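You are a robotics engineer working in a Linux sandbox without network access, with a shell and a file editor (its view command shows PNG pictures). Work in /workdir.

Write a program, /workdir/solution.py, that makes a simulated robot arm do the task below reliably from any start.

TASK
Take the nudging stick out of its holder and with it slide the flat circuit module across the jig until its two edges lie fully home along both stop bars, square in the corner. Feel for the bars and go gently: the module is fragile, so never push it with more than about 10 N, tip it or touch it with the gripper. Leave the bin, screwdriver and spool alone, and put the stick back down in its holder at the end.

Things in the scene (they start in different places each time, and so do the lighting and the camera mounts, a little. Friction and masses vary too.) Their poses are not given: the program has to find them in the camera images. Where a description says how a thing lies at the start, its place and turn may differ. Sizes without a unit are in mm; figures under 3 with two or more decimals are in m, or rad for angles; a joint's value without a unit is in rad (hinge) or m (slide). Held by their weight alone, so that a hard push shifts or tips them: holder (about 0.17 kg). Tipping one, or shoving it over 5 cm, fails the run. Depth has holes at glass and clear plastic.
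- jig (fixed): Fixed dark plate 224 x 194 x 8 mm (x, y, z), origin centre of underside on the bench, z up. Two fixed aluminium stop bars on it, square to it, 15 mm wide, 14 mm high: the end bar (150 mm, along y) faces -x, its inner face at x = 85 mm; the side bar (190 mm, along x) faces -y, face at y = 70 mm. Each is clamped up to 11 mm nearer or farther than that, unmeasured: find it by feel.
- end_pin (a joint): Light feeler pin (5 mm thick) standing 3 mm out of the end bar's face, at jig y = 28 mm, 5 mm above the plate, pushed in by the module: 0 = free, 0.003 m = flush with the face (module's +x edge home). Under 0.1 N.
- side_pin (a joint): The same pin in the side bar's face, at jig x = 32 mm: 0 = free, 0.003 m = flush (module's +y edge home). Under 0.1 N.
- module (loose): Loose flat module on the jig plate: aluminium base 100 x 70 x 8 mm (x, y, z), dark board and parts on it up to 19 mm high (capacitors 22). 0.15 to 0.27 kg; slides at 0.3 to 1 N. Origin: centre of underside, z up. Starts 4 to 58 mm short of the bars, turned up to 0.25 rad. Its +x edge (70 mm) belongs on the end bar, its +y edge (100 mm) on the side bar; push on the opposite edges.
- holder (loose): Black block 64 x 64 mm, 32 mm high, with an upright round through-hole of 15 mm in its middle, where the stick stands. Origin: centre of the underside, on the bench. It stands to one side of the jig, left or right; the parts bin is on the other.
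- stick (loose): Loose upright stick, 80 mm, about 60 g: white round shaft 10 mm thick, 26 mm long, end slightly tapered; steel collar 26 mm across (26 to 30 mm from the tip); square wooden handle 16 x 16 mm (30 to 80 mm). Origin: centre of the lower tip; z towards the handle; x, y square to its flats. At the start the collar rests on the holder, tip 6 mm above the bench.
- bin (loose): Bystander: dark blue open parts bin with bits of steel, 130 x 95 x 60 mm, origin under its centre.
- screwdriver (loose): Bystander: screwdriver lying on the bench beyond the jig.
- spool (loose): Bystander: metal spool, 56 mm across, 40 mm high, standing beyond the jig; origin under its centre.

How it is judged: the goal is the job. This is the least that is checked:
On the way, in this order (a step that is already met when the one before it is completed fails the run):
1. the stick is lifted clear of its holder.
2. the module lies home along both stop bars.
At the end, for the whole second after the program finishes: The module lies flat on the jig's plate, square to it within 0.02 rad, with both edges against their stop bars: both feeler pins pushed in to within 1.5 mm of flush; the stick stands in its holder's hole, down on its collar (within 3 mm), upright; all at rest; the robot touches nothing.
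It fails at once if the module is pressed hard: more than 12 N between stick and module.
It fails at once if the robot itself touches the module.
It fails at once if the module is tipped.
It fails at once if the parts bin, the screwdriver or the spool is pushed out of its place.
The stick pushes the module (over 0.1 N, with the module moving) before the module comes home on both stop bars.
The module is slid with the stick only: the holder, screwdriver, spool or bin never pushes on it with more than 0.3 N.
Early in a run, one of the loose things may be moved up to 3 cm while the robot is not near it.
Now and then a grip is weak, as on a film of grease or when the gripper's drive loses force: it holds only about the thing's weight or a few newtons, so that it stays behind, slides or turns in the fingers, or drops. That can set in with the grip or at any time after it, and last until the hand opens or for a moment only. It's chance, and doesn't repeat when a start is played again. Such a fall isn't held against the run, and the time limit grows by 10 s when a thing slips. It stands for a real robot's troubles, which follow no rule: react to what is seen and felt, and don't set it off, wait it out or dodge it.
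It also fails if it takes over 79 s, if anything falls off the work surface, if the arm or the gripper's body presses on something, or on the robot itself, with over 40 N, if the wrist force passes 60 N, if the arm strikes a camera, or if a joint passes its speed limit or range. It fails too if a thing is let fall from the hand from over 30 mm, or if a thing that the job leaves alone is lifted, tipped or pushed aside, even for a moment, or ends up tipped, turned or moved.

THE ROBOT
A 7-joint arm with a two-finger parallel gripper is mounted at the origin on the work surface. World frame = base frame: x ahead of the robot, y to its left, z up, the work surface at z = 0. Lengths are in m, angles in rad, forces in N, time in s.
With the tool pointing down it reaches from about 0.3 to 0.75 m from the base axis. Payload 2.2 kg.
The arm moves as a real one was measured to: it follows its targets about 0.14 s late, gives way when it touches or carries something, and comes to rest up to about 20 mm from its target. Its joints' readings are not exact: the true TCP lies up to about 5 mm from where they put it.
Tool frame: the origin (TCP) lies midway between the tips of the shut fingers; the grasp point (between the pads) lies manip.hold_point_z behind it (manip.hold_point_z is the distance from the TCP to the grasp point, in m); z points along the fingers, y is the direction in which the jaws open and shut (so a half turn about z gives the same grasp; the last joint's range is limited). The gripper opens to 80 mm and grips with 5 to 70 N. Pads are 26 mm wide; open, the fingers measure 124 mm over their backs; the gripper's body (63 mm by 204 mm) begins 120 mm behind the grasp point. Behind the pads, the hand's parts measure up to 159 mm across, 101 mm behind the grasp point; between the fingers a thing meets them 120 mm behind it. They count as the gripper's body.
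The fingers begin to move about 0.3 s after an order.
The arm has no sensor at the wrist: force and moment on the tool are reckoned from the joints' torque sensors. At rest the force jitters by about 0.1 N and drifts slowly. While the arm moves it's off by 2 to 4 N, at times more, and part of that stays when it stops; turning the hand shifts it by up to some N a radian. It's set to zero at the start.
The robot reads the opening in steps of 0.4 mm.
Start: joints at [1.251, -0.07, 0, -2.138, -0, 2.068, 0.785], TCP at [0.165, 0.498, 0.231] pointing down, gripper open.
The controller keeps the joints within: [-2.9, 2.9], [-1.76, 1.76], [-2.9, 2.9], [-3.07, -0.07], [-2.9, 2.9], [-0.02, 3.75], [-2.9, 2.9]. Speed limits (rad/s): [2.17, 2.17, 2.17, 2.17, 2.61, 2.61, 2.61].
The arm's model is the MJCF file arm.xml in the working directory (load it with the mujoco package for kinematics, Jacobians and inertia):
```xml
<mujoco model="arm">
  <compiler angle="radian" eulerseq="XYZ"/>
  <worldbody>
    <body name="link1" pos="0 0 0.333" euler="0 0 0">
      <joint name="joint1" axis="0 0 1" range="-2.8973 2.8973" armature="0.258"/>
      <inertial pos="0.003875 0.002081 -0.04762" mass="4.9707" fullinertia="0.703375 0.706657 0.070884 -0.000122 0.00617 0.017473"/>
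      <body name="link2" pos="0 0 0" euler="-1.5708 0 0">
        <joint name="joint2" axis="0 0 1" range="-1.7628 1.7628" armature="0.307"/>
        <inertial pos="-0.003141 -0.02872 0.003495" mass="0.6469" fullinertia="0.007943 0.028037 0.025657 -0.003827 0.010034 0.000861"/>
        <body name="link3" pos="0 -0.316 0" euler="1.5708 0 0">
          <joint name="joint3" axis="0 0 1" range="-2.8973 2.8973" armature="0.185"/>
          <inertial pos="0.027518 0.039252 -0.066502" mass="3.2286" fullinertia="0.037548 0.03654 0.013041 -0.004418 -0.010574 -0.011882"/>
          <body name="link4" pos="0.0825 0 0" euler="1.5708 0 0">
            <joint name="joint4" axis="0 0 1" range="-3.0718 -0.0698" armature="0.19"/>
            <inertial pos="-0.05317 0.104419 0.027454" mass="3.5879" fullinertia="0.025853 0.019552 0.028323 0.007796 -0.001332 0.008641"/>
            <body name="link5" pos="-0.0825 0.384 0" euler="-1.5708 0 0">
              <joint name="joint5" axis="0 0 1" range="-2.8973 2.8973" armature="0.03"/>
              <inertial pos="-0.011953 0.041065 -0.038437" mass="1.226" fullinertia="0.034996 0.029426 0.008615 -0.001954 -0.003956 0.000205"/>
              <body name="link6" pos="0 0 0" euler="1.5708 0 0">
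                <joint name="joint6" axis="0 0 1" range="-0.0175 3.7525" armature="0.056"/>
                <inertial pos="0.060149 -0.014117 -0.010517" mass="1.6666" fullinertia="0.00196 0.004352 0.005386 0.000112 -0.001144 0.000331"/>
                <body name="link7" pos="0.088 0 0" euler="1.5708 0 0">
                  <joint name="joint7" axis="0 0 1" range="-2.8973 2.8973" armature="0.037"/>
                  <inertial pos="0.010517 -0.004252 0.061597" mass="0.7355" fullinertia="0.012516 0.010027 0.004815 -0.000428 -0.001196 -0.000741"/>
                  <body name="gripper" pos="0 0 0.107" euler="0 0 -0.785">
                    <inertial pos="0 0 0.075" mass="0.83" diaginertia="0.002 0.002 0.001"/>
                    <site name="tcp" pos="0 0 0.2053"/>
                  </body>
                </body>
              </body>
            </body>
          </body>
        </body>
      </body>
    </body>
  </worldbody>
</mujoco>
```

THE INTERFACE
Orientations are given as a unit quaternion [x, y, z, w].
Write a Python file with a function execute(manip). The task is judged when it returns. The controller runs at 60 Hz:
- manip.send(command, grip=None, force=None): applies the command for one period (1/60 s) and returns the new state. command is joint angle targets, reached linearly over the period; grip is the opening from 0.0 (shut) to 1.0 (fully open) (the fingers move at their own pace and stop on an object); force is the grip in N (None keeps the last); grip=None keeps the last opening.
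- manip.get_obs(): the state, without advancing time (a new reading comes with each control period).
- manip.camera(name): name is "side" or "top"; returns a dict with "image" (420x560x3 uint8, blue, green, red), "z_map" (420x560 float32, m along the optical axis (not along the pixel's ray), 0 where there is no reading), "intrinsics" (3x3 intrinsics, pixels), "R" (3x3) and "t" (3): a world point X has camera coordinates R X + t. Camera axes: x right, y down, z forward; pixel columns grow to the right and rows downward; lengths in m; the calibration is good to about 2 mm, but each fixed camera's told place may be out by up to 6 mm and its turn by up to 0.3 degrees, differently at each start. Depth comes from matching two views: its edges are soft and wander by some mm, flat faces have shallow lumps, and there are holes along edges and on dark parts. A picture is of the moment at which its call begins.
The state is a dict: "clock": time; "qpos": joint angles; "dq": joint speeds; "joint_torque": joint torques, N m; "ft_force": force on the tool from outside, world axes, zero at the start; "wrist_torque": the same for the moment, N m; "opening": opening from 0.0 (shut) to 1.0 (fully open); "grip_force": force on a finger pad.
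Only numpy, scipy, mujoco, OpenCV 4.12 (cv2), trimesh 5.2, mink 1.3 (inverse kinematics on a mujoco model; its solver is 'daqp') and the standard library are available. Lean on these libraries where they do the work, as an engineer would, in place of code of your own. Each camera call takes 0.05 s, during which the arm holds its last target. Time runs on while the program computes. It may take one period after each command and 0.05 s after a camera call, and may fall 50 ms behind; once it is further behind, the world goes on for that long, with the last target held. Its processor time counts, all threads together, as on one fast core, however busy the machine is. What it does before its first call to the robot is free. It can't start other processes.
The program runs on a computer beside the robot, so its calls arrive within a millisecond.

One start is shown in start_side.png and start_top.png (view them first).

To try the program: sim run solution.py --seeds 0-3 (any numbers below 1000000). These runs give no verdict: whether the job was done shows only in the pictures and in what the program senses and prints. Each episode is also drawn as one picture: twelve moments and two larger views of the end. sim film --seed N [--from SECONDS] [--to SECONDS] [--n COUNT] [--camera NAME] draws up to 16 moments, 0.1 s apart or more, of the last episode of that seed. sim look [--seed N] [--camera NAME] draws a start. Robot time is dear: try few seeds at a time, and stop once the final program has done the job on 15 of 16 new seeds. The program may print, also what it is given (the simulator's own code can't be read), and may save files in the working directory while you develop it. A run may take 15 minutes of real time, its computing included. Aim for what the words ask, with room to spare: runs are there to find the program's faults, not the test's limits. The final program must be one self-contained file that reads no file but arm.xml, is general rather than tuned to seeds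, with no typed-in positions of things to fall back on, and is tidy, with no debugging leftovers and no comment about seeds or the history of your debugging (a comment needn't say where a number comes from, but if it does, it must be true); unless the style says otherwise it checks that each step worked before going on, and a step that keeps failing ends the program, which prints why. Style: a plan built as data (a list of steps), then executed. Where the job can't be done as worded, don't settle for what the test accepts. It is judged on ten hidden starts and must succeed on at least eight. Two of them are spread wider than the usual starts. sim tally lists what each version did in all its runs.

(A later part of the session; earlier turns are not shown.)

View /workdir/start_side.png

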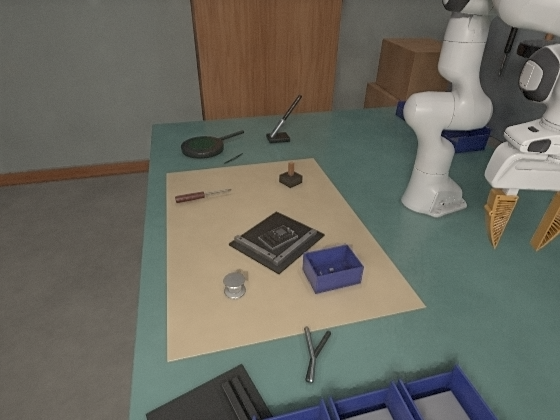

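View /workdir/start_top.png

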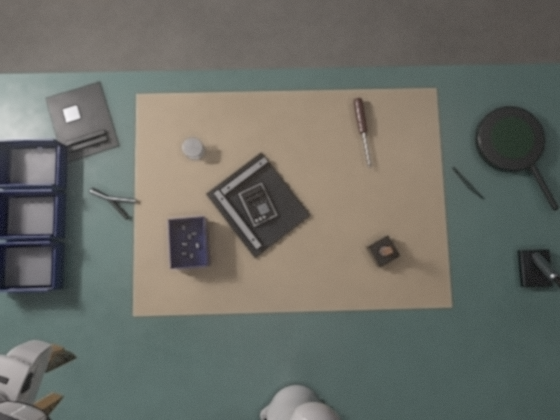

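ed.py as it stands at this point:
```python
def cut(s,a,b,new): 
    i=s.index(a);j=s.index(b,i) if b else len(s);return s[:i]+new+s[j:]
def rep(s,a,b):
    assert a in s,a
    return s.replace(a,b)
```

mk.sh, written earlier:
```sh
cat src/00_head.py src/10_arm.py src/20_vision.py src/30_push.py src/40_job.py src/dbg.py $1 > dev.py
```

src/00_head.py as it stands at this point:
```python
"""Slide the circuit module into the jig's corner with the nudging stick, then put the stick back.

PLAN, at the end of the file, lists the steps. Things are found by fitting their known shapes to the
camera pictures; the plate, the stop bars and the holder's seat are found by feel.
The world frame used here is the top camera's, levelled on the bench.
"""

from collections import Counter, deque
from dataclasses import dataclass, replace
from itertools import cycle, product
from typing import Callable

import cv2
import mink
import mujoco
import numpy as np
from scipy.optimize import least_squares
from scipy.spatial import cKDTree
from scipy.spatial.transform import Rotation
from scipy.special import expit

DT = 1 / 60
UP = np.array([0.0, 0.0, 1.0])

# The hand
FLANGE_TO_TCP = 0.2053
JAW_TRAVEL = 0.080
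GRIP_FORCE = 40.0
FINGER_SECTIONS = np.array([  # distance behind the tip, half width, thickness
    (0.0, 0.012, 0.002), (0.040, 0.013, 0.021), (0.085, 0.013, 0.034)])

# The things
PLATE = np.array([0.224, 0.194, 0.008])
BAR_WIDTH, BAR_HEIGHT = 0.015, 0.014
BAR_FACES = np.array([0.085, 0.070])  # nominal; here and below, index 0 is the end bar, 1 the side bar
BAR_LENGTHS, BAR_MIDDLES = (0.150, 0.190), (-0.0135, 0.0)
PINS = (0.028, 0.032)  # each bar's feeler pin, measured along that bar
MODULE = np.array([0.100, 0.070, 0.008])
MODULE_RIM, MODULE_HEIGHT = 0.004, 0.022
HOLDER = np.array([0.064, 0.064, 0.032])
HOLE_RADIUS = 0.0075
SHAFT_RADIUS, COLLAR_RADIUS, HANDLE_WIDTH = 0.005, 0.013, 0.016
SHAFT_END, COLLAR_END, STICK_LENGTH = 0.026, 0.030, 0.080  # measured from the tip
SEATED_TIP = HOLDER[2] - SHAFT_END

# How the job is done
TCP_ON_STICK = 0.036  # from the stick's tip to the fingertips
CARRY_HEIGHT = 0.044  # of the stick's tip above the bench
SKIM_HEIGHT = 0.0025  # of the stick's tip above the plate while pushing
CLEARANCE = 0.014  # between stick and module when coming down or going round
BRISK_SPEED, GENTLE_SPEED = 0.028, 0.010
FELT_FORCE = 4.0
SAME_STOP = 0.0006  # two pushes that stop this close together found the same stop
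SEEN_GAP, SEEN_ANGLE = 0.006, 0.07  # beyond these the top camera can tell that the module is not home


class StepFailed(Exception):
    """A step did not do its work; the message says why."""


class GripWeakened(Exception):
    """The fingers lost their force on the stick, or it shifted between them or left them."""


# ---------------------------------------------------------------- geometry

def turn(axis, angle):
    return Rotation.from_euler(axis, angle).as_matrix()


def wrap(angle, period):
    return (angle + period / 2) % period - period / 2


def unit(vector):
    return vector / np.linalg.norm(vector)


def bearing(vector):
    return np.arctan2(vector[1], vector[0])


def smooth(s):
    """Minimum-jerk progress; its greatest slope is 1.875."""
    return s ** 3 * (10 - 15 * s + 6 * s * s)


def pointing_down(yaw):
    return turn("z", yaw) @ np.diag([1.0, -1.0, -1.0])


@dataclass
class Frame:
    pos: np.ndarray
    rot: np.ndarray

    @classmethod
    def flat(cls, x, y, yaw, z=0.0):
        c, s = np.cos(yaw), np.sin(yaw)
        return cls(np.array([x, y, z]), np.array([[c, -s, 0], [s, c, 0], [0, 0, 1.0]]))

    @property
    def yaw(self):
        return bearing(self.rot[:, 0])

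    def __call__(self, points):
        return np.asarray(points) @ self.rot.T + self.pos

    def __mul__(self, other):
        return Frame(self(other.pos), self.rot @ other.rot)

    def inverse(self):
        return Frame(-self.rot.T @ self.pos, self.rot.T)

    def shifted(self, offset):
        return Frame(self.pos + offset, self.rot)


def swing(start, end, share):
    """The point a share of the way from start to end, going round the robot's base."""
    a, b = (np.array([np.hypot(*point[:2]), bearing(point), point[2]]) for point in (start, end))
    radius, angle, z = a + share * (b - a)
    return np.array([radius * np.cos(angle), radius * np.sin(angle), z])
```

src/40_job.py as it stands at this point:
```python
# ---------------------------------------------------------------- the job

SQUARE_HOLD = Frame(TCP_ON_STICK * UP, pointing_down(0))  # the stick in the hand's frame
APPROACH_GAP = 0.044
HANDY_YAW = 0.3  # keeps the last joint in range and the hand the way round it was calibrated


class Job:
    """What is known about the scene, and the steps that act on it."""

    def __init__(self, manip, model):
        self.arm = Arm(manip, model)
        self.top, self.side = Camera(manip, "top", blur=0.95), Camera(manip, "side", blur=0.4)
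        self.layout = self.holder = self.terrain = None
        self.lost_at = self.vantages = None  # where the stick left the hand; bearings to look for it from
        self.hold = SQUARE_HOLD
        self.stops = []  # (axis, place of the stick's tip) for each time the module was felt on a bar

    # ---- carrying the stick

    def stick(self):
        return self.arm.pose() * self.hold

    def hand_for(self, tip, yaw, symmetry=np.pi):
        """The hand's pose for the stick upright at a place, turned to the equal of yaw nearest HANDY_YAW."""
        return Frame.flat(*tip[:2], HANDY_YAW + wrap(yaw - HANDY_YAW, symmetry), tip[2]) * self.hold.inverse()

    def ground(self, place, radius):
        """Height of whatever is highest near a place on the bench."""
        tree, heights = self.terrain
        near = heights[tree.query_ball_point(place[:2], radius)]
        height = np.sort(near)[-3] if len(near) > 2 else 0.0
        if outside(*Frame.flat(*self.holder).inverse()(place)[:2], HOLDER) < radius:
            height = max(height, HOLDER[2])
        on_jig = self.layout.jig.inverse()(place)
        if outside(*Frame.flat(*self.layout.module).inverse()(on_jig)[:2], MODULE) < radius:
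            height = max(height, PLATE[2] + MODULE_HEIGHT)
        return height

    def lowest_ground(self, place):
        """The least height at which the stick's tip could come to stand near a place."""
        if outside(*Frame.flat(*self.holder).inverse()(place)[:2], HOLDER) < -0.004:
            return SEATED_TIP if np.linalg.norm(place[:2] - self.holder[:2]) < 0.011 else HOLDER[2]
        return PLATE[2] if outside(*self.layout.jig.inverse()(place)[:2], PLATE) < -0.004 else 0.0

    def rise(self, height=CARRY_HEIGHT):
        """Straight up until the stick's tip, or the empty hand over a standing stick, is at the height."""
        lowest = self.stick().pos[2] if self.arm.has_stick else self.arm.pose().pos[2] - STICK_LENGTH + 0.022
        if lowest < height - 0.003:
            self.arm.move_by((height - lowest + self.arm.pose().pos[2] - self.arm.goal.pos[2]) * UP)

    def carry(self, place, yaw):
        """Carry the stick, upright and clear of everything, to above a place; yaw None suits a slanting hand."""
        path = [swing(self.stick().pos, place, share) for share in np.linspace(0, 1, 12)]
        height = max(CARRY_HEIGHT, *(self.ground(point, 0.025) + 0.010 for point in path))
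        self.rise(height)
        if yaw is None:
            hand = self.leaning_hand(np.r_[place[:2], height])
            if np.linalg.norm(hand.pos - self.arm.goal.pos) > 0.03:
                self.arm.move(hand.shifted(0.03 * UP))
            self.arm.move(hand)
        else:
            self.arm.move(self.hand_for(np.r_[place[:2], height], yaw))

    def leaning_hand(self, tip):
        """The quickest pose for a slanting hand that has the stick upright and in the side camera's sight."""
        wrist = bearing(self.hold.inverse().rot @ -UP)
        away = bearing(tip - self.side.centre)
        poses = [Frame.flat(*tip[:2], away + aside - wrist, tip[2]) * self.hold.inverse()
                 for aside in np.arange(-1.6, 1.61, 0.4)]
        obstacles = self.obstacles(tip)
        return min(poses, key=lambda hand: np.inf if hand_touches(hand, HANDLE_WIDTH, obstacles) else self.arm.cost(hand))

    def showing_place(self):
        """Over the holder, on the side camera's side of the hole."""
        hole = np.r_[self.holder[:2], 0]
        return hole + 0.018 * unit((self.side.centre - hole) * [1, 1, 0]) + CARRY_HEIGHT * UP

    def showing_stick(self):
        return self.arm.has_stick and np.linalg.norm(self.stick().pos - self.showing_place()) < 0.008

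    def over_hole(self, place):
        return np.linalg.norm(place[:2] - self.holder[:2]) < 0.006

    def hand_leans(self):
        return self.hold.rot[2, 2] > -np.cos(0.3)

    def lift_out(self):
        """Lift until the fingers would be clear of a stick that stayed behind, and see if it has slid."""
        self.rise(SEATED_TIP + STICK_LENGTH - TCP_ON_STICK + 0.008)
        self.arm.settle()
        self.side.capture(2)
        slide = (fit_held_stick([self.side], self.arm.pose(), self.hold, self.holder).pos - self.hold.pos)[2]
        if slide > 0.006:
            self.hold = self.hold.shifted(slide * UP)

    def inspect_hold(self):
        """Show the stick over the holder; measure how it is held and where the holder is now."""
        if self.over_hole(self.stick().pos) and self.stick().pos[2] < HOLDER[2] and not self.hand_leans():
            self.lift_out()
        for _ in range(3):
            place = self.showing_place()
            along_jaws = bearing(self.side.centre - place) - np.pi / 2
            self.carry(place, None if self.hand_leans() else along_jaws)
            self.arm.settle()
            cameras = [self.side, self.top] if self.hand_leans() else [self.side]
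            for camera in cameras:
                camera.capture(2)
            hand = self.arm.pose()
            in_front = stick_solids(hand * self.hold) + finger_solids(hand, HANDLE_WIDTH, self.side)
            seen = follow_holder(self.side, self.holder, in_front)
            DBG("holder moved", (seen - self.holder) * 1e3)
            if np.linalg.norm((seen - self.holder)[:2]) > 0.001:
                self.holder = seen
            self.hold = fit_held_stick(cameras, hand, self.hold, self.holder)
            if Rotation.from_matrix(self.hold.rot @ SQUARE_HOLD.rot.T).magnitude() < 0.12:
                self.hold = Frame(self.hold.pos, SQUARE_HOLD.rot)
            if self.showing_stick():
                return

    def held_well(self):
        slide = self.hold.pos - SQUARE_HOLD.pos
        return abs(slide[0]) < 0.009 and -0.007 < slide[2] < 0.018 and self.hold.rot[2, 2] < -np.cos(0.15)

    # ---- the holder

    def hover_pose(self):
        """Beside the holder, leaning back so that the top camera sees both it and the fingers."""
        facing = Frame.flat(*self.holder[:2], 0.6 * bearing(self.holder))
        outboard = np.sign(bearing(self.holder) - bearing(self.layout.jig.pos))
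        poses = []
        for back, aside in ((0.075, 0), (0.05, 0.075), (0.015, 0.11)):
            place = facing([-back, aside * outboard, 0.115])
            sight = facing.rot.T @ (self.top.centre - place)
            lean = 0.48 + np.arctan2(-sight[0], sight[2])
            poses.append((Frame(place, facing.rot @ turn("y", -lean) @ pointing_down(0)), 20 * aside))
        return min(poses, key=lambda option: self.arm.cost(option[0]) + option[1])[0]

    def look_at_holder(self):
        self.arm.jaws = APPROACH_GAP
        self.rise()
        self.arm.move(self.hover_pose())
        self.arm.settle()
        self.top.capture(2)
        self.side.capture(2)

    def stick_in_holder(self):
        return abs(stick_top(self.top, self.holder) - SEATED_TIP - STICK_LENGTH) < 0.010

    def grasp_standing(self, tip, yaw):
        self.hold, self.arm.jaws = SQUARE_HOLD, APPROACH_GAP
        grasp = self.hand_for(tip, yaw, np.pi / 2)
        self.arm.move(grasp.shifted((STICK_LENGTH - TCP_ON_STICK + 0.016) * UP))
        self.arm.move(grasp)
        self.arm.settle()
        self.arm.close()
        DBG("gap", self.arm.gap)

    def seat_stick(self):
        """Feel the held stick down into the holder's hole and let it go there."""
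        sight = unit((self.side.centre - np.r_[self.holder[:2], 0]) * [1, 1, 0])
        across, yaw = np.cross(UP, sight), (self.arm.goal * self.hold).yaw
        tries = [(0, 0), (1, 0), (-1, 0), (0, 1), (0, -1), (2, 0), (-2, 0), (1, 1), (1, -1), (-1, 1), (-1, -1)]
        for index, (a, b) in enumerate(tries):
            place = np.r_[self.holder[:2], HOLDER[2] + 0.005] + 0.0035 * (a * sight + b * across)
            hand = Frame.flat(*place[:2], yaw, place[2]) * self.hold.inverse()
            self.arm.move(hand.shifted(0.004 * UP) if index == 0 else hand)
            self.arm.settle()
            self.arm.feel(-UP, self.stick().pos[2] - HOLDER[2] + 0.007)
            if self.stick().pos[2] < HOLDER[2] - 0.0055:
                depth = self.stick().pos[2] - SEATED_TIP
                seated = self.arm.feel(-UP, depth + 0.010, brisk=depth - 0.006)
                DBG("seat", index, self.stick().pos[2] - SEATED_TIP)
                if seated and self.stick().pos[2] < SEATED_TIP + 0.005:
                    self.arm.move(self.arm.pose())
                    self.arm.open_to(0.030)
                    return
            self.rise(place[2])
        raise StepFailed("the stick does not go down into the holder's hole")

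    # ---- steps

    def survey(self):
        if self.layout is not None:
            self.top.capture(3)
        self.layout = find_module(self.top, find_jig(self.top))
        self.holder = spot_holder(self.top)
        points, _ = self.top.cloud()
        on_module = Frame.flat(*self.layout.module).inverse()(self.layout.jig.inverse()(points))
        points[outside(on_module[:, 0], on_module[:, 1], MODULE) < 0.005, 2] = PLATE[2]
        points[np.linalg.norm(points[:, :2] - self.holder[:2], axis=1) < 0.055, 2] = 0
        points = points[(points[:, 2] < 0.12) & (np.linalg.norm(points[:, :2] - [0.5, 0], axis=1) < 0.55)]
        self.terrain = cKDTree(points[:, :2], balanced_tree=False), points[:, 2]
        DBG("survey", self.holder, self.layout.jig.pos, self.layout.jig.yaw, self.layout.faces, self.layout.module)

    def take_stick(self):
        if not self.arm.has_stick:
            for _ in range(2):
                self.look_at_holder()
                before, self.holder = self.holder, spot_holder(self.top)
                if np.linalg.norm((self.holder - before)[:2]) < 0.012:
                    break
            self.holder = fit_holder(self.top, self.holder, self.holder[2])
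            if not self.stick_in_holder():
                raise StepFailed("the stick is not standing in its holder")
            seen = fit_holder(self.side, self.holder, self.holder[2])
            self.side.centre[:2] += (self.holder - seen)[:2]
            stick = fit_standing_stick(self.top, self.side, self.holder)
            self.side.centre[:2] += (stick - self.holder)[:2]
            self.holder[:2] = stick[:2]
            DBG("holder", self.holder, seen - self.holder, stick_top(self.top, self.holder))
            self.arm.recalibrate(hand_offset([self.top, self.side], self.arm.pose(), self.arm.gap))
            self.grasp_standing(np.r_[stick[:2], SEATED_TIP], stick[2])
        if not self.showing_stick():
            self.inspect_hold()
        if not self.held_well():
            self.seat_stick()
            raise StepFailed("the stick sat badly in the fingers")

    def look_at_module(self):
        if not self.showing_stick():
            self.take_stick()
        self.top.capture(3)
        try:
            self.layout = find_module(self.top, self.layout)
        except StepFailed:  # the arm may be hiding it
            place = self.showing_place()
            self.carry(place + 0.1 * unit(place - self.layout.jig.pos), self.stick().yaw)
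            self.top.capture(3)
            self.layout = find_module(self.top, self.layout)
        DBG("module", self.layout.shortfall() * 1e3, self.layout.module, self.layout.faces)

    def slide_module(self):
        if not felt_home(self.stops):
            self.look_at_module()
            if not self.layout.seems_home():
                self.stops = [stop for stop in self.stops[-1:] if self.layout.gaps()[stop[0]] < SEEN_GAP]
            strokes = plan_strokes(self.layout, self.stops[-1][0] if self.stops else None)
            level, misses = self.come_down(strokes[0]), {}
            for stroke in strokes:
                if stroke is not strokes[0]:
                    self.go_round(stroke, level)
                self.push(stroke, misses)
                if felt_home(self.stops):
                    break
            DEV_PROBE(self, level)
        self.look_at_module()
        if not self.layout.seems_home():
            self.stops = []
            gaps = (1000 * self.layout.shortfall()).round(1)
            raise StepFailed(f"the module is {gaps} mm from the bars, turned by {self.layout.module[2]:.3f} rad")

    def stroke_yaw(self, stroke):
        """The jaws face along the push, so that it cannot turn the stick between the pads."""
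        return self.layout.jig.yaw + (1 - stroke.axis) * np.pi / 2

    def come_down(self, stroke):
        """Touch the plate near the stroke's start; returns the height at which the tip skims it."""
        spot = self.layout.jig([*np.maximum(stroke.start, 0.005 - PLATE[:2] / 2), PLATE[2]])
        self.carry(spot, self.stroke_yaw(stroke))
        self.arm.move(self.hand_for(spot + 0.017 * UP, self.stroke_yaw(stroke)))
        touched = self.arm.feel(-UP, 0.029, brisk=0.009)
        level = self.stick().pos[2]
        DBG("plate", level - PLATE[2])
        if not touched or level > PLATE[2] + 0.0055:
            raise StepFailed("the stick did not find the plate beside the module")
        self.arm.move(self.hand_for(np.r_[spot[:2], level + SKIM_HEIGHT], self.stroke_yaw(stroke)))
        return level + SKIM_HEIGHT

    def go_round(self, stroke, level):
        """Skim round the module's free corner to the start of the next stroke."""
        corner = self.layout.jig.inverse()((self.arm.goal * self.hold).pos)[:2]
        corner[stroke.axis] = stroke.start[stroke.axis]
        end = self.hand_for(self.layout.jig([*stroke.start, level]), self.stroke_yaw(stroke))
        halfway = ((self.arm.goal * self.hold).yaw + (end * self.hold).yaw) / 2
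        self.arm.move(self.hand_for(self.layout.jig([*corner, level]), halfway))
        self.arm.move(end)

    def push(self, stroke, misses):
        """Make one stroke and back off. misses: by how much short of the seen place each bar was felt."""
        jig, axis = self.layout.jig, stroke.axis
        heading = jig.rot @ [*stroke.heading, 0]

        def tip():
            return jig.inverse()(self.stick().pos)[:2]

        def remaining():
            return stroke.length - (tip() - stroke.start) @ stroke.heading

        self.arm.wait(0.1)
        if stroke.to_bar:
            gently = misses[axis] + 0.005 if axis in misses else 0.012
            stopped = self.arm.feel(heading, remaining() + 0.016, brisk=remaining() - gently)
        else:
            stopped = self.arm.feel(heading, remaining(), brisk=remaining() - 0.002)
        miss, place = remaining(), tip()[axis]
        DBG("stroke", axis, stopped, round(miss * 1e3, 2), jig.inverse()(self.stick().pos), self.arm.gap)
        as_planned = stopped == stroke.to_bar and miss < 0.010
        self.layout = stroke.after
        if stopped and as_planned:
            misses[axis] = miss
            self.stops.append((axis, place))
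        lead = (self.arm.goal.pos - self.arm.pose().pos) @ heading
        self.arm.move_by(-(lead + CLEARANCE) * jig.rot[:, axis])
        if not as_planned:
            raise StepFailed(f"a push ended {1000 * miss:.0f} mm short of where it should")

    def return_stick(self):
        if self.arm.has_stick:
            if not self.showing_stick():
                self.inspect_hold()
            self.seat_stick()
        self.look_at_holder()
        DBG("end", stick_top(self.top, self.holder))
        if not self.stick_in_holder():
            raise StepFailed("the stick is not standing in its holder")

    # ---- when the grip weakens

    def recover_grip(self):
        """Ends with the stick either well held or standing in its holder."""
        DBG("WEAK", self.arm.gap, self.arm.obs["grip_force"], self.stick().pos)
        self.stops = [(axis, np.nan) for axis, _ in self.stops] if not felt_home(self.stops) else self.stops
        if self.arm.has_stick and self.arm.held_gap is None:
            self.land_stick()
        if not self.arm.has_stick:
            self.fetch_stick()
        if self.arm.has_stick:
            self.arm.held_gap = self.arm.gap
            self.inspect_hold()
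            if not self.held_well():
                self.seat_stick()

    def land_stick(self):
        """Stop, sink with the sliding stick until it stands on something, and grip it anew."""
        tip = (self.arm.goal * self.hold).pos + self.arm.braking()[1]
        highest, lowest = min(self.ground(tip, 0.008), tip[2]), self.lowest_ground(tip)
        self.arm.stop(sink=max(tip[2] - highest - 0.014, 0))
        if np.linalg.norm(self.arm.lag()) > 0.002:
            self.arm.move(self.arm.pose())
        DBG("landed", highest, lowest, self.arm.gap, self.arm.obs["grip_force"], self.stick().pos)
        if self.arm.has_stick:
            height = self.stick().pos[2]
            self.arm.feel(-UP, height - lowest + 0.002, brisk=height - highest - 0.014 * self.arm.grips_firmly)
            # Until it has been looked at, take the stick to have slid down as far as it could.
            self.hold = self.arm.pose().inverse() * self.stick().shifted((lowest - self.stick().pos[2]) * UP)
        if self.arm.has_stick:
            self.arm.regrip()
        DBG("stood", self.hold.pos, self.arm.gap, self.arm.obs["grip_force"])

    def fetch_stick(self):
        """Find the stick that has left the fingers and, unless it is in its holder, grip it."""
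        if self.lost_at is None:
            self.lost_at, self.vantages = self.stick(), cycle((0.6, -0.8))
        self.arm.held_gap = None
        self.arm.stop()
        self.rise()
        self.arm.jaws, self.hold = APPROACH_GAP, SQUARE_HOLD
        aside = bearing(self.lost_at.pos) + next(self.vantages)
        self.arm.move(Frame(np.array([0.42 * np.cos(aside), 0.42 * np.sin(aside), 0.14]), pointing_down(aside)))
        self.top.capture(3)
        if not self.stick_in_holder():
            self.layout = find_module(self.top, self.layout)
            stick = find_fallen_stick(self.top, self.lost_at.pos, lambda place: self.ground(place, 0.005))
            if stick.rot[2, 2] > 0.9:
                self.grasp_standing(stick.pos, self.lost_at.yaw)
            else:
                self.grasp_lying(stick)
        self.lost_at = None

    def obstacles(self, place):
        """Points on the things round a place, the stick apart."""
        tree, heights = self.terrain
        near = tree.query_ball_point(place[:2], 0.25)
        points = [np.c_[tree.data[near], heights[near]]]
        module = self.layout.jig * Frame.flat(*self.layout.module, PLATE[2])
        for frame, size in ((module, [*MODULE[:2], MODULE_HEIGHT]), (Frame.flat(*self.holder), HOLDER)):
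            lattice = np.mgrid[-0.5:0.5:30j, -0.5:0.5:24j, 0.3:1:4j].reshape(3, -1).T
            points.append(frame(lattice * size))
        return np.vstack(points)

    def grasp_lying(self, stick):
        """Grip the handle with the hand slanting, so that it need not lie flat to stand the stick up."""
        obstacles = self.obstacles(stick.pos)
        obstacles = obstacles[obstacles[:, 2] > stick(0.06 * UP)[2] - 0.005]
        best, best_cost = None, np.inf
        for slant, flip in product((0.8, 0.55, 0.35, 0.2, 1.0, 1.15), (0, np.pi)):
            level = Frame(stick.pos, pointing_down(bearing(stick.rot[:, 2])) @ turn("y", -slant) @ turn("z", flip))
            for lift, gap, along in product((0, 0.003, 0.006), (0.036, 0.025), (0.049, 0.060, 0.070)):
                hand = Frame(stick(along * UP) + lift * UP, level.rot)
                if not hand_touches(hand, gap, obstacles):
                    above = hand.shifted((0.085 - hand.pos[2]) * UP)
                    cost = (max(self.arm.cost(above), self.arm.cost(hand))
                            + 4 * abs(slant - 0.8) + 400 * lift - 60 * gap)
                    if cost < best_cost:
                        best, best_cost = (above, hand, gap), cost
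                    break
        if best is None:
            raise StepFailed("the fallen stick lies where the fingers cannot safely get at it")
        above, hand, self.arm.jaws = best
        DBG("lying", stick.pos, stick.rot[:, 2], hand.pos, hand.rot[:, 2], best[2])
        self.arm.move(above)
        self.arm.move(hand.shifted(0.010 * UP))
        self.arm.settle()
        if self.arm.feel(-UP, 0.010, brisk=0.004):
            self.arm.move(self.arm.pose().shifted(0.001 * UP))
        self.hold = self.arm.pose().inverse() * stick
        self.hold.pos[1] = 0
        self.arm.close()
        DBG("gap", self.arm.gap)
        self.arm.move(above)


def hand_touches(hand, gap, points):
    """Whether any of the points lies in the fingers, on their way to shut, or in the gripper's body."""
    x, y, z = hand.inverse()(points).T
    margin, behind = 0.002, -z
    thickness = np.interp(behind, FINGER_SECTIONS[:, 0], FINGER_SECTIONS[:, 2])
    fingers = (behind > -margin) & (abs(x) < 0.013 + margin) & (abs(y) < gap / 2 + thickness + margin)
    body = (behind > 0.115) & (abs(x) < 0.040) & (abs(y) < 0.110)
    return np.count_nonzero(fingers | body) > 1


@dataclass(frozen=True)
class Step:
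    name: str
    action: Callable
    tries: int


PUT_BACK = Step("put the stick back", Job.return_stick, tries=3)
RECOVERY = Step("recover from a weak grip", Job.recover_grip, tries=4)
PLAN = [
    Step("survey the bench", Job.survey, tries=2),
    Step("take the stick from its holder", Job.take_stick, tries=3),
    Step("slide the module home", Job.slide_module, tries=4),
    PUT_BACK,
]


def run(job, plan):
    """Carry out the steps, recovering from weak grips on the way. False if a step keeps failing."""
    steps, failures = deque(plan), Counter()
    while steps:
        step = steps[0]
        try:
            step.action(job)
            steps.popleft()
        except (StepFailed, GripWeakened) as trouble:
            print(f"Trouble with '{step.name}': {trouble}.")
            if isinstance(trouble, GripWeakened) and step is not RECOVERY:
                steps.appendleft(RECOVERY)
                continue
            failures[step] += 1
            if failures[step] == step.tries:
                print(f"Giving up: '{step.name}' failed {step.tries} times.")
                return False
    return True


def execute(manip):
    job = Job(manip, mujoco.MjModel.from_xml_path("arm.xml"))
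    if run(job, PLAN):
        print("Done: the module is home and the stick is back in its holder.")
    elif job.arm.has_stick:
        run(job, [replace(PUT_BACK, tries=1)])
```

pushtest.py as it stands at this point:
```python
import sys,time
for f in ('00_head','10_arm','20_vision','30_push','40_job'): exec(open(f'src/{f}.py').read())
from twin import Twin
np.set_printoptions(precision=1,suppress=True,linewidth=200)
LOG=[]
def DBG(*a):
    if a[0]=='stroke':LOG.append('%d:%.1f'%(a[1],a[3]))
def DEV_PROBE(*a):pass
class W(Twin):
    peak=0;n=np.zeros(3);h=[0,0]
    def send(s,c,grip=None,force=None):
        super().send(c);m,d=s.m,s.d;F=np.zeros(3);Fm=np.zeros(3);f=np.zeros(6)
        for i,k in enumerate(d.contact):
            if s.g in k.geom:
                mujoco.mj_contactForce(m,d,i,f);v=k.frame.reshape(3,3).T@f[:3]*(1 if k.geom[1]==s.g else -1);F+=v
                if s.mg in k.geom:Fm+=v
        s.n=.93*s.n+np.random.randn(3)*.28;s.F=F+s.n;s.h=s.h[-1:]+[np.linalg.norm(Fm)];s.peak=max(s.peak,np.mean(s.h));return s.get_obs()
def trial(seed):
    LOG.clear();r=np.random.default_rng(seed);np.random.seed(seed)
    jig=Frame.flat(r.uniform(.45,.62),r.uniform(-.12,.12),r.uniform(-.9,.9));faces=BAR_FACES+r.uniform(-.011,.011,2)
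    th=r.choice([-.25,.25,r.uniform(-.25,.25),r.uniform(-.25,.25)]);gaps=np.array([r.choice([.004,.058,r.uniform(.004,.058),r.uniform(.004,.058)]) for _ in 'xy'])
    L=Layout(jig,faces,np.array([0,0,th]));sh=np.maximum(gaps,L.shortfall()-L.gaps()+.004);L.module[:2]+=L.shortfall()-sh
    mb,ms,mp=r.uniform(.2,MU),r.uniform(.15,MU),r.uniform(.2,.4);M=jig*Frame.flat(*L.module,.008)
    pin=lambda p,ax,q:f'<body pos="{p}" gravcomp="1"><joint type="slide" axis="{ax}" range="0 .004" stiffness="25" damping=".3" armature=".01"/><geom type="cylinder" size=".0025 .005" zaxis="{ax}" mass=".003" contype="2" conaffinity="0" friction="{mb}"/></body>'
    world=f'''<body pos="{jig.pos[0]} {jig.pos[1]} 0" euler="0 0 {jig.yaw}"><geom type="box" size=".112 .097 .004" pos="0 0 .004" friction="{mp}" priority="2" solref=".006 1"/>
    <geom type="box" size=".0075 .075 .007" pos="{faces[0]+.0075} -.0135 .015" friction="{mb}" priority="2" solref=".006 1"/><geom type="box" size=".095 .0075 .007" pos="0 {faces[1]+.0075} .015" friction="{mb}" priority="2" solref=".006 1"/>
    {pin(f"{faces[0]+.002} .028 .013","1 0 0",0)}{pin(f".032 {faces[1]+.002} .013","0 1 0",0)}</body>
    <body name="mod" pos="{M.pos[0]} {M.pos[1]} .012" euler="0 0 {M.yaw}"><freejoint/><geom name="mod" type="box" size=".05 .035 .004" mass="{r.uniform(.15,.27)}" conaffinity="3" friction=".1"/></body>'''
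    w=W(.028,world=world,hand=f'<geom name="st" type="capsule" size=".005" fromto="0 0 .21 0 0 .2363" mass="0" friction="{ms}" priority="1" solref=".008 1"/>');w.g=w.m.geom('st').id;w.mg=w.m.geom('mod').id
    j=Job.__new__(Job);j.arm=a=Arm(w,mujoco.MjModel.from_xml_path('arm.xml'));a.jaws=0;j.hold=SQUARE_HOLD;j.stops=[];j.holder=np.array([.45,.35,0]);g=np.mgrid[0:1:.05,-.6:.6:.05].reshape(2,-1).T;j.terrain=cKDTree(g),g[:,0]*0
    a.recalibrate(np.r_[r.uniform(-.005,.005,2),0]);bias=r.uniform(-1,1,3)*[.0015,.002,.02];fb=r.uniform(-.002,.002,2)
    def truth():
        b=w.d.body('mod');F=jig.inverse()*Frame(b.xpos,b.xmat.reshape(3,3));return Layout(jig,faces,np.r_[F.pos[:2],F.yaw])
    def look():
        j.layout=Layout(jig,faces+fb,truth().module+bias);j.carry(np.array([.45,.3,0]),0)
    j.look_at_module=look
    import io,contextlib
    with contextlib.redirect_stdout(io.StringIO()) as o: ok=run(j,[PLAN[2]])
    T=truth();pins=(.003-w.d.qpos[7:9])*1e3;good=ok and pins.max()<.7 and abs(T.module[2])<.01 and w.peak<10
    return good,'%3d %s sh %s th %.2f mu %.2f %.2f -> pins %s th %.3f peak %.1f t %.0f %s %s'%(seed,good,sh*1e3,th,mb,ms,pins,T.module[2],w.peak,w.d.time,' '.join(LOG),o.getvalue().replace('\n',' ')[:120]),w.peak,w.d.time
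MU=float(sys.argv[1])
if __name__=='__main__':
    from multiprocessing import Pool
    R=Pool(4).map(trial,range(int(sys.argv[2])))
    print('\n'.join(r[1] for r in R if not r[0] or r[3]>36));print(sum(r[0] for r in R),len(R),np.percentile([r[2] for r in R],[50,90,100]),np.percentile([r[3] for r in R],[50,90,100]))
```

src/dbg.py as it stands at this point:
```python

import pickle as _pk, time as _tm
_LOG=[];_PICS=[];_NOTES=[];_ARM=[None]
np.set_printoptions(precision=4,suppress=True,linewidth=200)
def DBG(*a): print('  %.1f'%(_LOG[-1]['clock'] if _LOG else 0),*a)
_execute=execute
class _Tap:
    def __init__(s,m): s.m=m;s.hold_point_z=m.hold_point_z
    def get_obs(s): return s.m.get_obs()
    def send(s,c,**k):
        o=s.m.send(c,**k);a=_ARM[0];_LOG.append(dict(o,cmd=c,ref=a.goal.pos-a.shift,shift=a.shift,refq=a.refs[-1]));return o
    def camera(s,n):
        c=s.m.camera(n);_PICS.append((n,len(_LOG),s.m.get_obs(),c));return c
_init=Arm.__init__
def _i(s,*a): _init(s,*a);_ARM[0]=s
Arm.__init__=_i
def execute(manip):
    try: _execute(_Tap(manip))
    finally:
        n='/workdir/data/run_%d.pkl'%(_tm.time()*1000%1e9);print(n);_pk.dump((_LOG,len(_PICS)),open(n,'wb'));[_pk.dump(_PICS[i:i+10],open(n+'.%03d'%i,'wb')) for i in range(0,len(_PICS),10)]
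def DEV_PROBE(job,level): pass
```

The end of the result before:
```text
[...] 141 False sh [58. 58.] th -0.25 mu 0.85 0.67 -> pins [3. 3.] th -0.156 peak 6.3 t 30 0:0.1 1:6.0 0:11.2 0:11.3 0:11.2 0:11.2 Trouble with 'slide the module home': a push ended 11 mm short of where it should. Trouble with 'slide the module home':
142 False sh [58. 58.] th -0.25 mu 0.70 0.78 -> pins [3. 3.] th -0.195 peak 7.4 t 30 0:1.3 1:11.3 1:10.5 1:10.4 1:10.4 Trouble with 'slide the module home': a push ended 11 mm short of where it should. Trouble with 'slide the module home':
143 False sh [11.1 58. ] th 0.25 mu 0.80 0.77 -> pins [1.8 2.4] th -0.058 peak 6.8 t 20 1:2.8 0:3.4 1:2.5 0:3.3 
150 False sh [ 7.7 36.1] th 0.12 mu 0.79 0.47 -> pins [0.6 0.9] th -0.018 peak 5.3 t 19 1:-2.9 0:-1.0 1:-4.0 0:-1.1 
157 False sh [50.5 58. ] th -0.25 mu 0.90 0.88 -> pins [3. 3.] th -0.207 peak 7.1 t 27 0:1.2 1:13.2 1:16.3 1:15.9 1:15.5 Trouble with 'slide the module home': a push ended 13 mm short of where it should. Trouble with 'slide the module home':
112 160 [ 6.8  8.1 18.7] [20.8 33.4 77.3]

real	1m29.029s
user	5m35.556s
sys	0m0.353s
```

```bash
cd /workdir; cat > src/30_push.py <<'E'
# ---------------------------------------------------------------- planning the pushes

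@dataclass(frozen=True)
class Push:
    """A push towards one bar. Offset and slant count towards the other bar; no offset means steering."""
    axis: int
    offset: float = None
    slant: float = 0.0
    to_bar: bool = True


PAST_SIDE_PIN = Push(0, to_bar=False)
ONTO_SIDE_BAR = Push(1)
# The offset keeps the front corner on the side bar, the slant the rear one.
INTO_CORNER = Push(0, offset=-0.008, slant=0.08)
# Friction can wedge a module askew that is pushed mid-edge, but not one pushed near each end in turn.
SQUARE_UP = (Push(1, offset=0.031), Push(1, offset=-0.031), INTO_CORNER)

# From this x on, the module meets the side pin head-on. Met from the side, the pin could snag it.
COVERS_SIDE_PIN = SIDE_PIN + 0.011 - MODULE[0] / 2


@dataclass
class Stroke:
    """A straight run of the stick's tip, in the jig's frame."""
    push: Push
    start: np.ndarray
    heading: np.ndarray
    length: float
    module: np.ndarray  # the pose expected afterwards
    doubt: float  # how far out that may be, sideways


def steer(layout, axis, distance):
    """Offset and slant that turn the module square over the distance and keep it off the other bar's pin.

    A pushed block turns by (half * (angle - slant) - offset) / (half^2 + friction radius^2) per metre.
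    Also returns where it should then lie sideways, and the turn that is left.
    """
    other, half = 1 - axis, MODULE[axis] / 2
    angle = (1 - 2 * axis) * layout.module[2]
    growth = np.exp(distance * half / (half ** 2 + 0.05 ** 2))
    drifted = layout.module[other] - half * angle
    farthest = layout.faces[other] - MODULE[other] / 2 - 0.010
    wanted = min(max(drifted, COVERS_SIDE_PIN + 0.004) if axis == 1 else drifted, farthest)
    slant = np.clip((wanted - drifted) / distance, -0.15, 0.15)
    limit = MODULE[other] / 2 - 0.015
    offset = np.clip(half * (angle * growth / (growth - 1) - slant), -limit, limit)
    balance = slant + offset / half
    left = balance + (angle - balance) * growth
    return offset, slant, drifted + slant * distance + 2 * half * min(left, 0), left


def plan_stroke(layout, push, clearance=CLEARANCE):
    axis, other, half = push.axis, 1 - push.axis, MODULE[push.axis] / 2
    module, doubt = np.r_[layout.module[:2], 0], 0.0
    module[axis] = layout.faces[axis] - half if push.to_bar else COVERS_SIDE_PIN + 0.016
    offset, slant = push.offset, push.slant
    if offset is None:
        distance = layout.gaps()[axis] if push.to_bar else module[axis] - layout.module[axis]
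        offset, slant, module[other], _ = steer(layout, axis, max(distance, 0.003))
        doubt = 0.003 + 0.05 * abs(layout.module[2])

    heading, contact = np.zeros(2), np.zeros(3)
    heading[[axis, other]] = np.cos(slant), np.sin(slant)
    contact[[axis, other]] = -half - SHAFT_RADIUS, offset
    start = Frame.flat(*layout.module)(contact)[:2] - clearance * heading
    length = (module[axis] - half - SHAFT_RADIUS - start[axis]) / heading[axis]
    return Stroke(push, start, heading, length, module, doubt)


def plan_pushes(layout):
    """The pushes to make next: all the way home, or first past the side pin if it is in the way."""
    if plan_stroke(layout, ONTO_SIDE_BAR).module[0] < COVERS_SIDE_PIN:
        return [PAST_SIDE_PIN]
    on_side_bar = layout.shortfall()[1] < SEEN_GAP and abs(layout.module[2]) < SEEN_ANGLE
    return [*([] if on_side_bar else [ONTO_SIDE_BAR]), INTO_CORNER, *3 * SQUARE_UP]


E
python - <<'E'
from ed import *
s=open('src/30_push.py').read()
s=rep(s,"Also returns where it should then lie sideways, and the turn that is left.","Also returns the least it should then lie towards the other bar.")
s=rep(s,"min(left, 0), left","min(left, 0)");s=rep(s,"module[other], _ = steer","module[other] = steer")
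open('src/30_push.py','w').write(s)
s=open('src/00_head.py').read()
s=rep(s,"PINS = (0.028, 0.032)  # each bar's feeler pin, measured along that bar","SIDE_PIN = 0.032")
s=rep(s,"SAME_STOP = 0.0006  # two pushes that stop this close together found the same stop","LAST_NUDGE = 0.0015  # a push that moves the squared module less than this leaves it square")
open('src/00_head.py','w').write(s)
s=open('src/40_job.py').read()
s=rep(s,"        self.stops = []  # (axis, place of the stick's tip) for each time the module was felt on a bar\n","        self.felt_home = False\n")
s=rep(s,"        self.stops = [(axis, np.nan) for axis, _ in self.stops] if not felt_home(self.stops) else self.stops\n","")
s=cut(s,"    def slide_module","    def return_stick",'''    def slide_module(self):
        if not self.felt_home:
            self.look_at_module()
            if plan_pushes(self.layout) == [PAST_SIDE_PIN]:
                self.make_pushes([PAST_SIDE_PIN])
                self.look_at_module()
            self.make_pushes(plan_pushes(self.layout))
            if not self.felt_home:
                raise StepFailed("the module has not come to rest on both bars")
        self.look_at_module()
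        if not self.layout.seems_home():
            self.felt_home = False
            gaps = (1000 * self.layout.shortfall()).round(1)
            raise StepFailed(f"the module is {gaps} mm from the bars, turned by {self.layout.module[2]:.3f} rad")

    def make_pushes(self, pushes):
        """Make the pushes in turn, until one into the corner gains next to nothing on the one before."""
        known, felt, last, level = self.layout, set(), None, None
        for push in pushes:
            stroke = plan_stroke(known, push, CLEARANCE + (last.doubt if last else 0))
            if last is None:
                level = self.come_down(stroke)
            else:
                self.go_round(last, stroke, level)
            miss = self.push(stroke, gently=0.005 if push.axis in felt else 0.012)
            if push is INTO_CORNER and push.axis in felt and abs(miss) < LAST_NUDGE:
                self.felt_home = True
                DEV_PROBE(self, level, known)
                return
            if push.to_bar:
                felt.add(push.axis)
                correction = miss * np.eye(3)[push.axis]
                known, last = replace(known, module=stroke.module - correction, faces=known.faces - correction[:2]), stroke

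    def stroke_yaw(self, stroke):
        """The jaws face along the push, so that it cannot turn the stick between the pads."""
        return self.layout.jig.yaw + (1 - stroke.push.axis) * np.pi / 2

    def come_down(self, stroke):
        """Touch the plate near the stroke's start; returns the height at which the tip skims it."""
        spot = self.layout.jig([*np.maximum(stroke.start, 0.005 - PLATE[:2] / 2), PLATE[2]])
        self.carry(spot, self.stroke_yaw(stroke))
        self.arm.move(self.hand_for(spot + 0.017 * UP, self.stroke_yaw(stroke)))
        touched = self.arm.feel(-UP, 0.029, brisk=0.009)
        level = self.stick().pos[2]
        DBG("plate", level - PLATE[2])
        if not touched or level > PLATE[2] + 0.0055:
            raise StepFailed("the stick did not find the plate beside the module")
        self.arm.move(self.hand_for(np.r_[spot[:2], level + SKIM_HEIGHT], self.stroke_yaw(stroke)))
        return level + SKIM_HEIGHT

    def go_round(self, last, stroke, level):
        """Skim along the module, and if need be round its free corner, to the start of the next stroke."""
        jig, axis, now = self.layout.jig, stroke.push.axis, self.arm.goal * self.hold
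        end = self.hand_for(jig([*stroke.start, level]), self.stroke_yaw(stroke))
        if axis != last.push.axis:
            corner = jig.inverse()(now.pos)[:2]
            corner[axis] = stroke.start[axis]
            self.arm.move(self.hand_for(jig([*corner, level]), (now.yaw + (end * self.hold).yaw) / 2))
        self.arm.move(end)

    def push(self, stroke, gently):
        """Make one stroke, its last part gently, and back off. Returns how far short of the plan it ended."""
        jig, push = self.layout.jig, stroke.push
        heading = jig.rot @ [*stroke.heading, 0]

        def remaining():
            return stroke.length - (jig.inverse()(self.stick().pos)[:2] - stroke.start) @ stroke.heading

        self.arm.wait(0.1)
        if push.to_bar:
            stopped = self.arm.feel(heading, remaining() + 0.018, brisk=remaining() - gently)
        else:
            stopped = self.arm.feel(heading, remaining(), brisk=remaining() - 0.002)
        miss = remaining()
        DBG("stroke", push.axis, stopped, round(miss * 1e3, 2), jig.inverse()(self.stick().pos), self.arm.gap)
        self.layout = replace(self.layout, module=stroke.module)
        lead = (self.arm.goal.pos - self.arm.pose().pos) @ heading
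        self.arm.move_by(-(lead + CLEARANCE + stroke.doubt / 2) * jig.rot[:, push.axis])
        if stopped != push.to_bar or miss > 0.011:
            raise StepFailed(f"a push ended {1000 * abs(miss):.0f} mm from where it should")
        return miss

''')
open('src/40_job.py','w').write(s)
E
sed -i 's/j.stops=\[\]/j.felt_home=False/; s/mb,ms,mp=r.uniform(.2,MU),r.uniform(.15,MU)/mb,ms,mp=r.uniform(.2,MU),r.uniform(.15,1)/' pushtest.py; sed -i 's/def DEV_PROBE(job,level)/def DEV_PROBE(*a)/' src/dbg.py;  OMP_NUM_THREADS=1 python pushtest.py 1.0 160
```

```text
  3 True sh [11.1 58. ] th 0.25 mu 0.67 0.78 -> pins [0.  0.1] th -0.000 peak 6.1 t 41 1:2.7 0:4.7 1:8.4 1:-10.8 0:-3.0 1:-2.1 1:-0.0 0:-4.9 1:0.1 1:-0.0 0:0.1 
  5 False sh [11.1 58. ] th -0.25 mu 0.98 0.91 -> pins [2.7 3. ] th 0.077 peak 7.9 t 53 1:0.2 0:13.8 1:5.8 0:4.1 1:-7.4 1:6.2 0:-0.3 1:3.5 0:3.5 1:-5.6 1:4.8 0:-0.2 Trouble with 'slide the module home': a push ended 14 mm from where it should. Trouble with 'slide the module home': the
  6 True sh [58.  49.9] th 0.09 mu 0.98 0.85 -> pins [0. 0.] th 0.000 peak 7.5 t 39 0:0.3 1:0.8 0:4.3 1:-2.4 1:-1.4 0:-2.0 1:0.1 1:0.0 0:0.0 
 28 True sh [46.4 21.8] th 0.25 mu 0.26 0.97 -> pins [0. 0.] th -0.000 peak 6.4 t 37 0:0.3 1:0.2 0:0.7 1:-1.0 1:-0.0 0:-2.6 1:0.0 1:-0.0 0:0.0 
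 29 True sh [58.  37.4] th -0.25 mu 0.89 0.69 -> pins [0. 0.] th -0.000 peak 7.9 t 40 0:0.1 1:6.0 0:7.0 1:1.0 1:-3.3 0:-6.1 1:0.1 1:-0.0 0:0.0 
 32 True sh [48.8 21.1] th 0.24 mu 0.93 0.50 -> pins [0. 0.] th 0.000 peak 6.6 t 37 0:0.2 1:7.1 0:2.5 1:-2.1 1:-0.0 0:-2.1 1:0.0 1:-0.0 0:-0.0 
 59 True sh [54.5 42.1] th -0.25 mu 0.60 0.83 -> pins [0.  0.2] th -0.000 peak 7.3 t 37 0:0.1 1:7.6 0:6.3 1:-1.4 1:-1.6 0:-2.8 1:0.1 1:0.0 0:0.0 
 63 True sh [58. 58.] th -0.25 mu 0.50 0.44 -> pins [0. 0.] th 0.000 peak 7.4 t 38 0:0.1 1:5.2 0:7.4 1:-3.1 1:-2.3 0:-3.9 1:0.0 1:-0.0 0:0.0 
 78 True sh [58.  17.4] th -0.25 mu 0.77 0.89 -> pins [0. 0.] th 0.000 peak 7.1 t 38 0:0.2 1:1.2 0:5.7 1:0.2 1:-1.0 0:-1.8 1:0.1 1:-0.1 0:0.0 
 82 True sh [58.  23.4] th -0.25 mu 0.26 0.24 -> pins [0. 0.] th 0.000 peak 6.9 t 38 0:0.5 1:2.4 0:4.8 1:-0.4 1:-1.3 0:-2.2 1:0.1 1:0.0 0:0.0 
 83 True sh [58.  34.5] th 0.25 mu 0.52 0.60 -> pins [0. 0.] th 0.000 peak 7.3 t 42 0:0.3 1:0.9 0:-2.0 1:-2.4 1:0.0 0:-2.2 1:-0.0 1:-0.0 0:0.0 
 93 True sh [58. 58.] th -0.25 mu 0.76 0.87 -> pins [0. 0.] th -0.000 peak 7.3 t 41 0:0.5 1:0.6 0:4.2 1:-1.9 1:-1.1 0:-1.8 1:0.1 1:-0.0 0:-0.0 
 94 True sh [56.5 58. ] th -0.25 mu 0.31 0.55 -> pins [0. 0.] th -0.000 peak 7.4 t 37 0:0.3 1:7.2 0:10.7 1:-2.8 1:-2.9 0:-4.7 1:0.0 1:0.0 0:0.0 
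118 True sh [51.3 15.3] th -0.25 mu 0.54 0.56 -> pins [0. 0.] th -0.000 peak 6.8 t 38 0:0.5 1:-3.9 0:2.4 1:0.1 1:-1.1 0:-1.9 1:-0.0 1:0.0 0:0.0 
141 True sh [58. 58.] th -0.25 mu 0.85 0.67 -> pins [0. 0.] th 0.000 peak 7.2 t 36 0:0.1 1:3.2 0:8.6 1:-2.6 1:-2.3 0:-3.9 1:0.0 1:0.0 0:0.0 
142 True sh [58. 58.] th -0.25 mu 0.70 0.78 -> pins [0. 0.] th -0.000 peak 7.6 t 42 0:1.3 1:8.1 0:7.0 1:-2.5 1:-2.4 0:-4.0 1:0.0 1:-0.0 0:0.0 
143 True sh [11.1 58. ] th 0.25 mu 0.80 0.77 -> pins [0. 0.] th 0.000 peak 7.1 t 39 1:4.1 0:6.8 1:3.9 1:-6.4 0:-2.4 1:-1.7 1:0.1 0:-3.2 1:-0.0 1:0.0 0:-0.0 
157 True sh [50.5 58. ] th -0.25 mu 0.90 0.88 -> pins [0.2 0.4] th 0.008 peak 7.3 t 38 0:23.4 0:1.3 1:5.4 0:-2.7 1:-1.1 1:0.2 0:-0.8 Trouble with 'slide the module home': a push ended 23 mm from where it should. 
159 160 [6.7 7.5 8.7] [28.1 36.8 53.4]
```

```bash
cd /workdir; cat > src/probe.py <<'E'
def DEV_PROBE(j,level,known):
    a=j.arm;jig=j.layout.jig;stop=known.faces-MODULE[:2]-.005
    corner=stop-.014
    for ax in (1,0):
        yaw=jig.yaw+(1-ax)*np.pi/2;p=corner.copy();p[1-ax]-=.004
        a.move(j.hand_for(jig([*p,level]),(a.goal*j.hold).yaw));p[ax]=stop[ax]+MODULE[ax]-.012
        a.move(j.hand_for(jig([*p,level]),yaw));a.wait(.2);a.feel(jig.rot[:,ax],.025)
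        DBG('TRUE GAP',ax,(jig.inverse()(j.stick().pos)[ax]-stop[ax]-MODULE[ax])*1e3)
        p[ax]=corner[ax];a.move(j.hand_for(jig([*p,level]),yaw))
E
rm data/run_*; sh mk.sh src/probe.py; sim run dev.py --seeds 15,23,24,25 | grep -v -E "follow|felt|bars|held|stick yaw|holder 1\.|drawn|match|holder moved"
```

```text
seed 15: ran (49.63 s, 1.77 s of it while the program computed)
  peaks (forces smoothed over 0.04 s; joint_speed as a share of its limit): {'wrist_N': 6.23, 'joint_speed': 0.82}
  printed:
      0.0 survey [0.42  0.256 0.5  ] [ 0.5618 -0.0176  0.    ] -0.7314353206585926 [0.0851 0.0842] [0.0012 0.0139 0.1956]
      2.5 holder [0.4223 0.2568 0.4595] [-0.0044  0.0048 -0.0104] 0.08359714641570543
      2.5 hand [ 1.7135 -1.8296 -0.1649] 7.985421252308676
      6.0 gap 0.0139527950310559
      8.5 module [33.8461 35.4132] [0.0012 0.0138 0.1947] [0.0851 0.0842]
      11.8 plate 0.00028741095853469095
      15.4 stroke 1 True -0.39 [-0.0222  0.0096  0.0101] 0.0139527950310559
      20.6 stroke 0 True -0.6 [-0.0192  0.0426  0.0095] 0.0139527950310559
      24.1 stroke 1 True -3.66 [0.0659 0.0133 0.0104] 0.0139527950310559
      26.2 stroke 1 True 0.05 [0.0045 0.0132 0.0105] 0.0139527950310559
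      29.4 stroke 0 True -1.2 [-0.0181  0.0451  0.0102] 0.0139527950310559
      33.5 TRUE GAP 1 -0.5798046140168545
      38.1 TRUE GAP 0 1.4815101650293983
      41.0 module [-1.3124 -4.7184] [0.0364 0.0539 0.0311] [0.0851 0.0842]
      45.3 seat 0 0.0009171025887867897
      48.0 end 0.08452159761132405
    Done: the module is home and the stick is back in its holder.
    /workdir/data/run_220371139.pkl
seed 23: ran (55.1 s, 2.08 s of it while the program computed)
  peaks (forces smoothed over 0.04 s; joint_speed as a share of its limit): {'wrist_N': 5.22, 'joint_speed': 0.84}
  printed:
      0.0 survey [0.48  0.196 0.2  ] [ 0.614  -0.0213  0.    ] -0.6220006680432688 [0.0862 0.07  ] [-0.012  -0.0027 -0.0565]
      2.6 holder [0.48   0.1974 0.2278] [0.0039 0.0015 0.0114] 0.08302892515182475
      2.6 hand [-1.9744 -4.0324  0.4245] 7.937901859859316
      6.2 gap 0.0139527950310559
      8.3 module [48.2424 37.8417] [-0.0121 -0.0029 -0.0664] [0.0862 0.07  ]
      11.9 plate 0.002045915611611271
      13.7 stroke 0 False 0.47 [-0.0465 -0.0167  0.0124] 0.0139527950310559
      16.0 module [28.815  32.6292] [0.0073 0.0023 0.0468] [0.0862 0.07  ]
      19.2 plate 0.0018371593300835418
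      22.7 stroke 1 True -3.18 [ 0.0026 -0.0018  0.0122] 0.0139527950310559
      27.6 stroke 0 True -0.9 [-0.0179  0.032   0.012 ] 0.0139527950310559
      30.8 stroke 1 True -0.82 [ 0.0678 -0.001   0.0122] 0.0139527950310559
      32.8 stroke 1 True 0.82 [ 0.0059 -0.0018  0.0123] 0.0139527950310559
      35.9 stroke 0 True 0.11 [-0.0181  0.03    0.0119] 0.0139527950310559
      39.9 TRUE GAP 1 -0.5527379288417511
      44.2 TRUE GAP 0 0.06206429531700752
      47.0 module [-0.8946 -0.0779] [0.037  0.0351 0.0039] [0.0862 0.07  ]
      50.8 seat 0 0.0015885422295016487
      53.5 end 0.0834489027090421
    Done: the module is home and the stick is back in its holder.
    /workdir/data/run_220376637.pkl
seed 24: ran (49.81 s, 1.76 s of it while the program computed)
  peaks (forces smoothed over 0.04 s; joint_speed as a share of its limit): {'wrist_N': 5.61, 'joint_speed': 0.75}
  printed:
      0.0 survey [ 0.368 -0.336  1.3  ] [ 0.6025 -0.0065  0.    ] 0.01469240865196284 [0.0851 0.0817] [ 0.0109 -0.006   0.0513]
      4.1 holder [ 0.3686 -0.3371  1.2584] [ 0.0052 -0.0058 -0.0043] 0.08397460846619698
      4.1 hand [-3.9364  6.4041  1.4872] 3.5548852344790216
      7.7 gap 0.0139527950310559
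      9.3 module [24.2089 52.7754] [ 0.0109 -0.0061  0.0512] [0.0851 0.0817]
      12.7 plate 0.00023016676890232762
      17.2 stroke 1 True -5.1 [0.0085 0.0118 0.0106] 0.0139527950310559
      22.3 stroke 0 True -2.61 [-0.0173  0.0457  0.0099] 0.0139527950310559
      25.3 stroke 1 True 0.04 [0.0685 0.0118 0.0104] 0.0139527950310559
      27.5 stroke 1 True 0.11 [0.0068 0.0117 0.0106] 0.0139527950310559
      30.6 stroke 0 True 0.11 [-0.0174  0.0433  0.0106] 0.0139527950310559
      34.6 TRUE GAP 1 -0.4681930911675236
      38.8 TRUE GAP 0 -0.3823935372341547
      41.2 module [-1.5544 -1.8001] [0.0367 0.0485 0.0126] [0.0851 0.0817]
      45.5 seat 0 0.00034957399092669025
      48.2 end 0.0830078057151507
    Done: the module is home and the stick is back in its holder.
    /workdir/data/run_220370485.pkl
seed 25: ran (46.96 s, 1.81 s of it while the program computed)
  peaks (forces smoothed over 0.04 s; joint_speed as a share of its limit): {'wrist_N': 5.27, 'joint_speed': 0.76}
  printed:
      0.0 survey [ 0.444 -0.324  1.5  ] [ 0.4745 -0.1153  0.    ] -0.20866084467190252 [0.0744 0.0657] [-0.0028  0.005   0.0222]
      3.7 holder [ 0.4452 -0.3218  1.4995] [-0.0022  0.0053 -0.0268] 0.08327180077588009
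      3.7 hand [-3.1867  0.0244  2.576 ] 3.7593582231427827
      7.5 gap 0.0139527950310559
      9.1 module [27.1804 25.9031] [-0.0028  0.0048  0.0171] [0.0744 0.0657]
      11.9 plate 0.0013299785805833478
      15.0 stroke 1 True -1.05 [-0.0048 -0.0083  0.0118] 0.0139527950310559
      19.8 stroke 0 True -1.09 [-0.0295  0.0259  0.0111] 0.0139527950310559
      22.8 stroke 1 True -0.15 [ 0.0569 -0.0081  0.0118] 0.0139527950310559
      24.9 stroke 1 True 0.19 [-0.0055 -0.0083  0.0116] 0.0139527950310559
      28.0 stroke 0 True 0.1 [-0.0296  0.0236  0.0112] 0.0139527950310559
      32.0 TRUE GAP 1 -0.45189950584727245
      36.2 TRUE GAP 0 -0.20451816769778697
      38.5 module [-0.5432 -0.358 ] [0.0249 0.0311 0.0174] [0.0744 0.0657]
      42.3 seat 0 0.0006824366452513365
      45.3 end 0.08334261166328383
    Done: the module is home and the stick is back in its holder.
    /workdir/data/run_220367371.pkl
4 run
```

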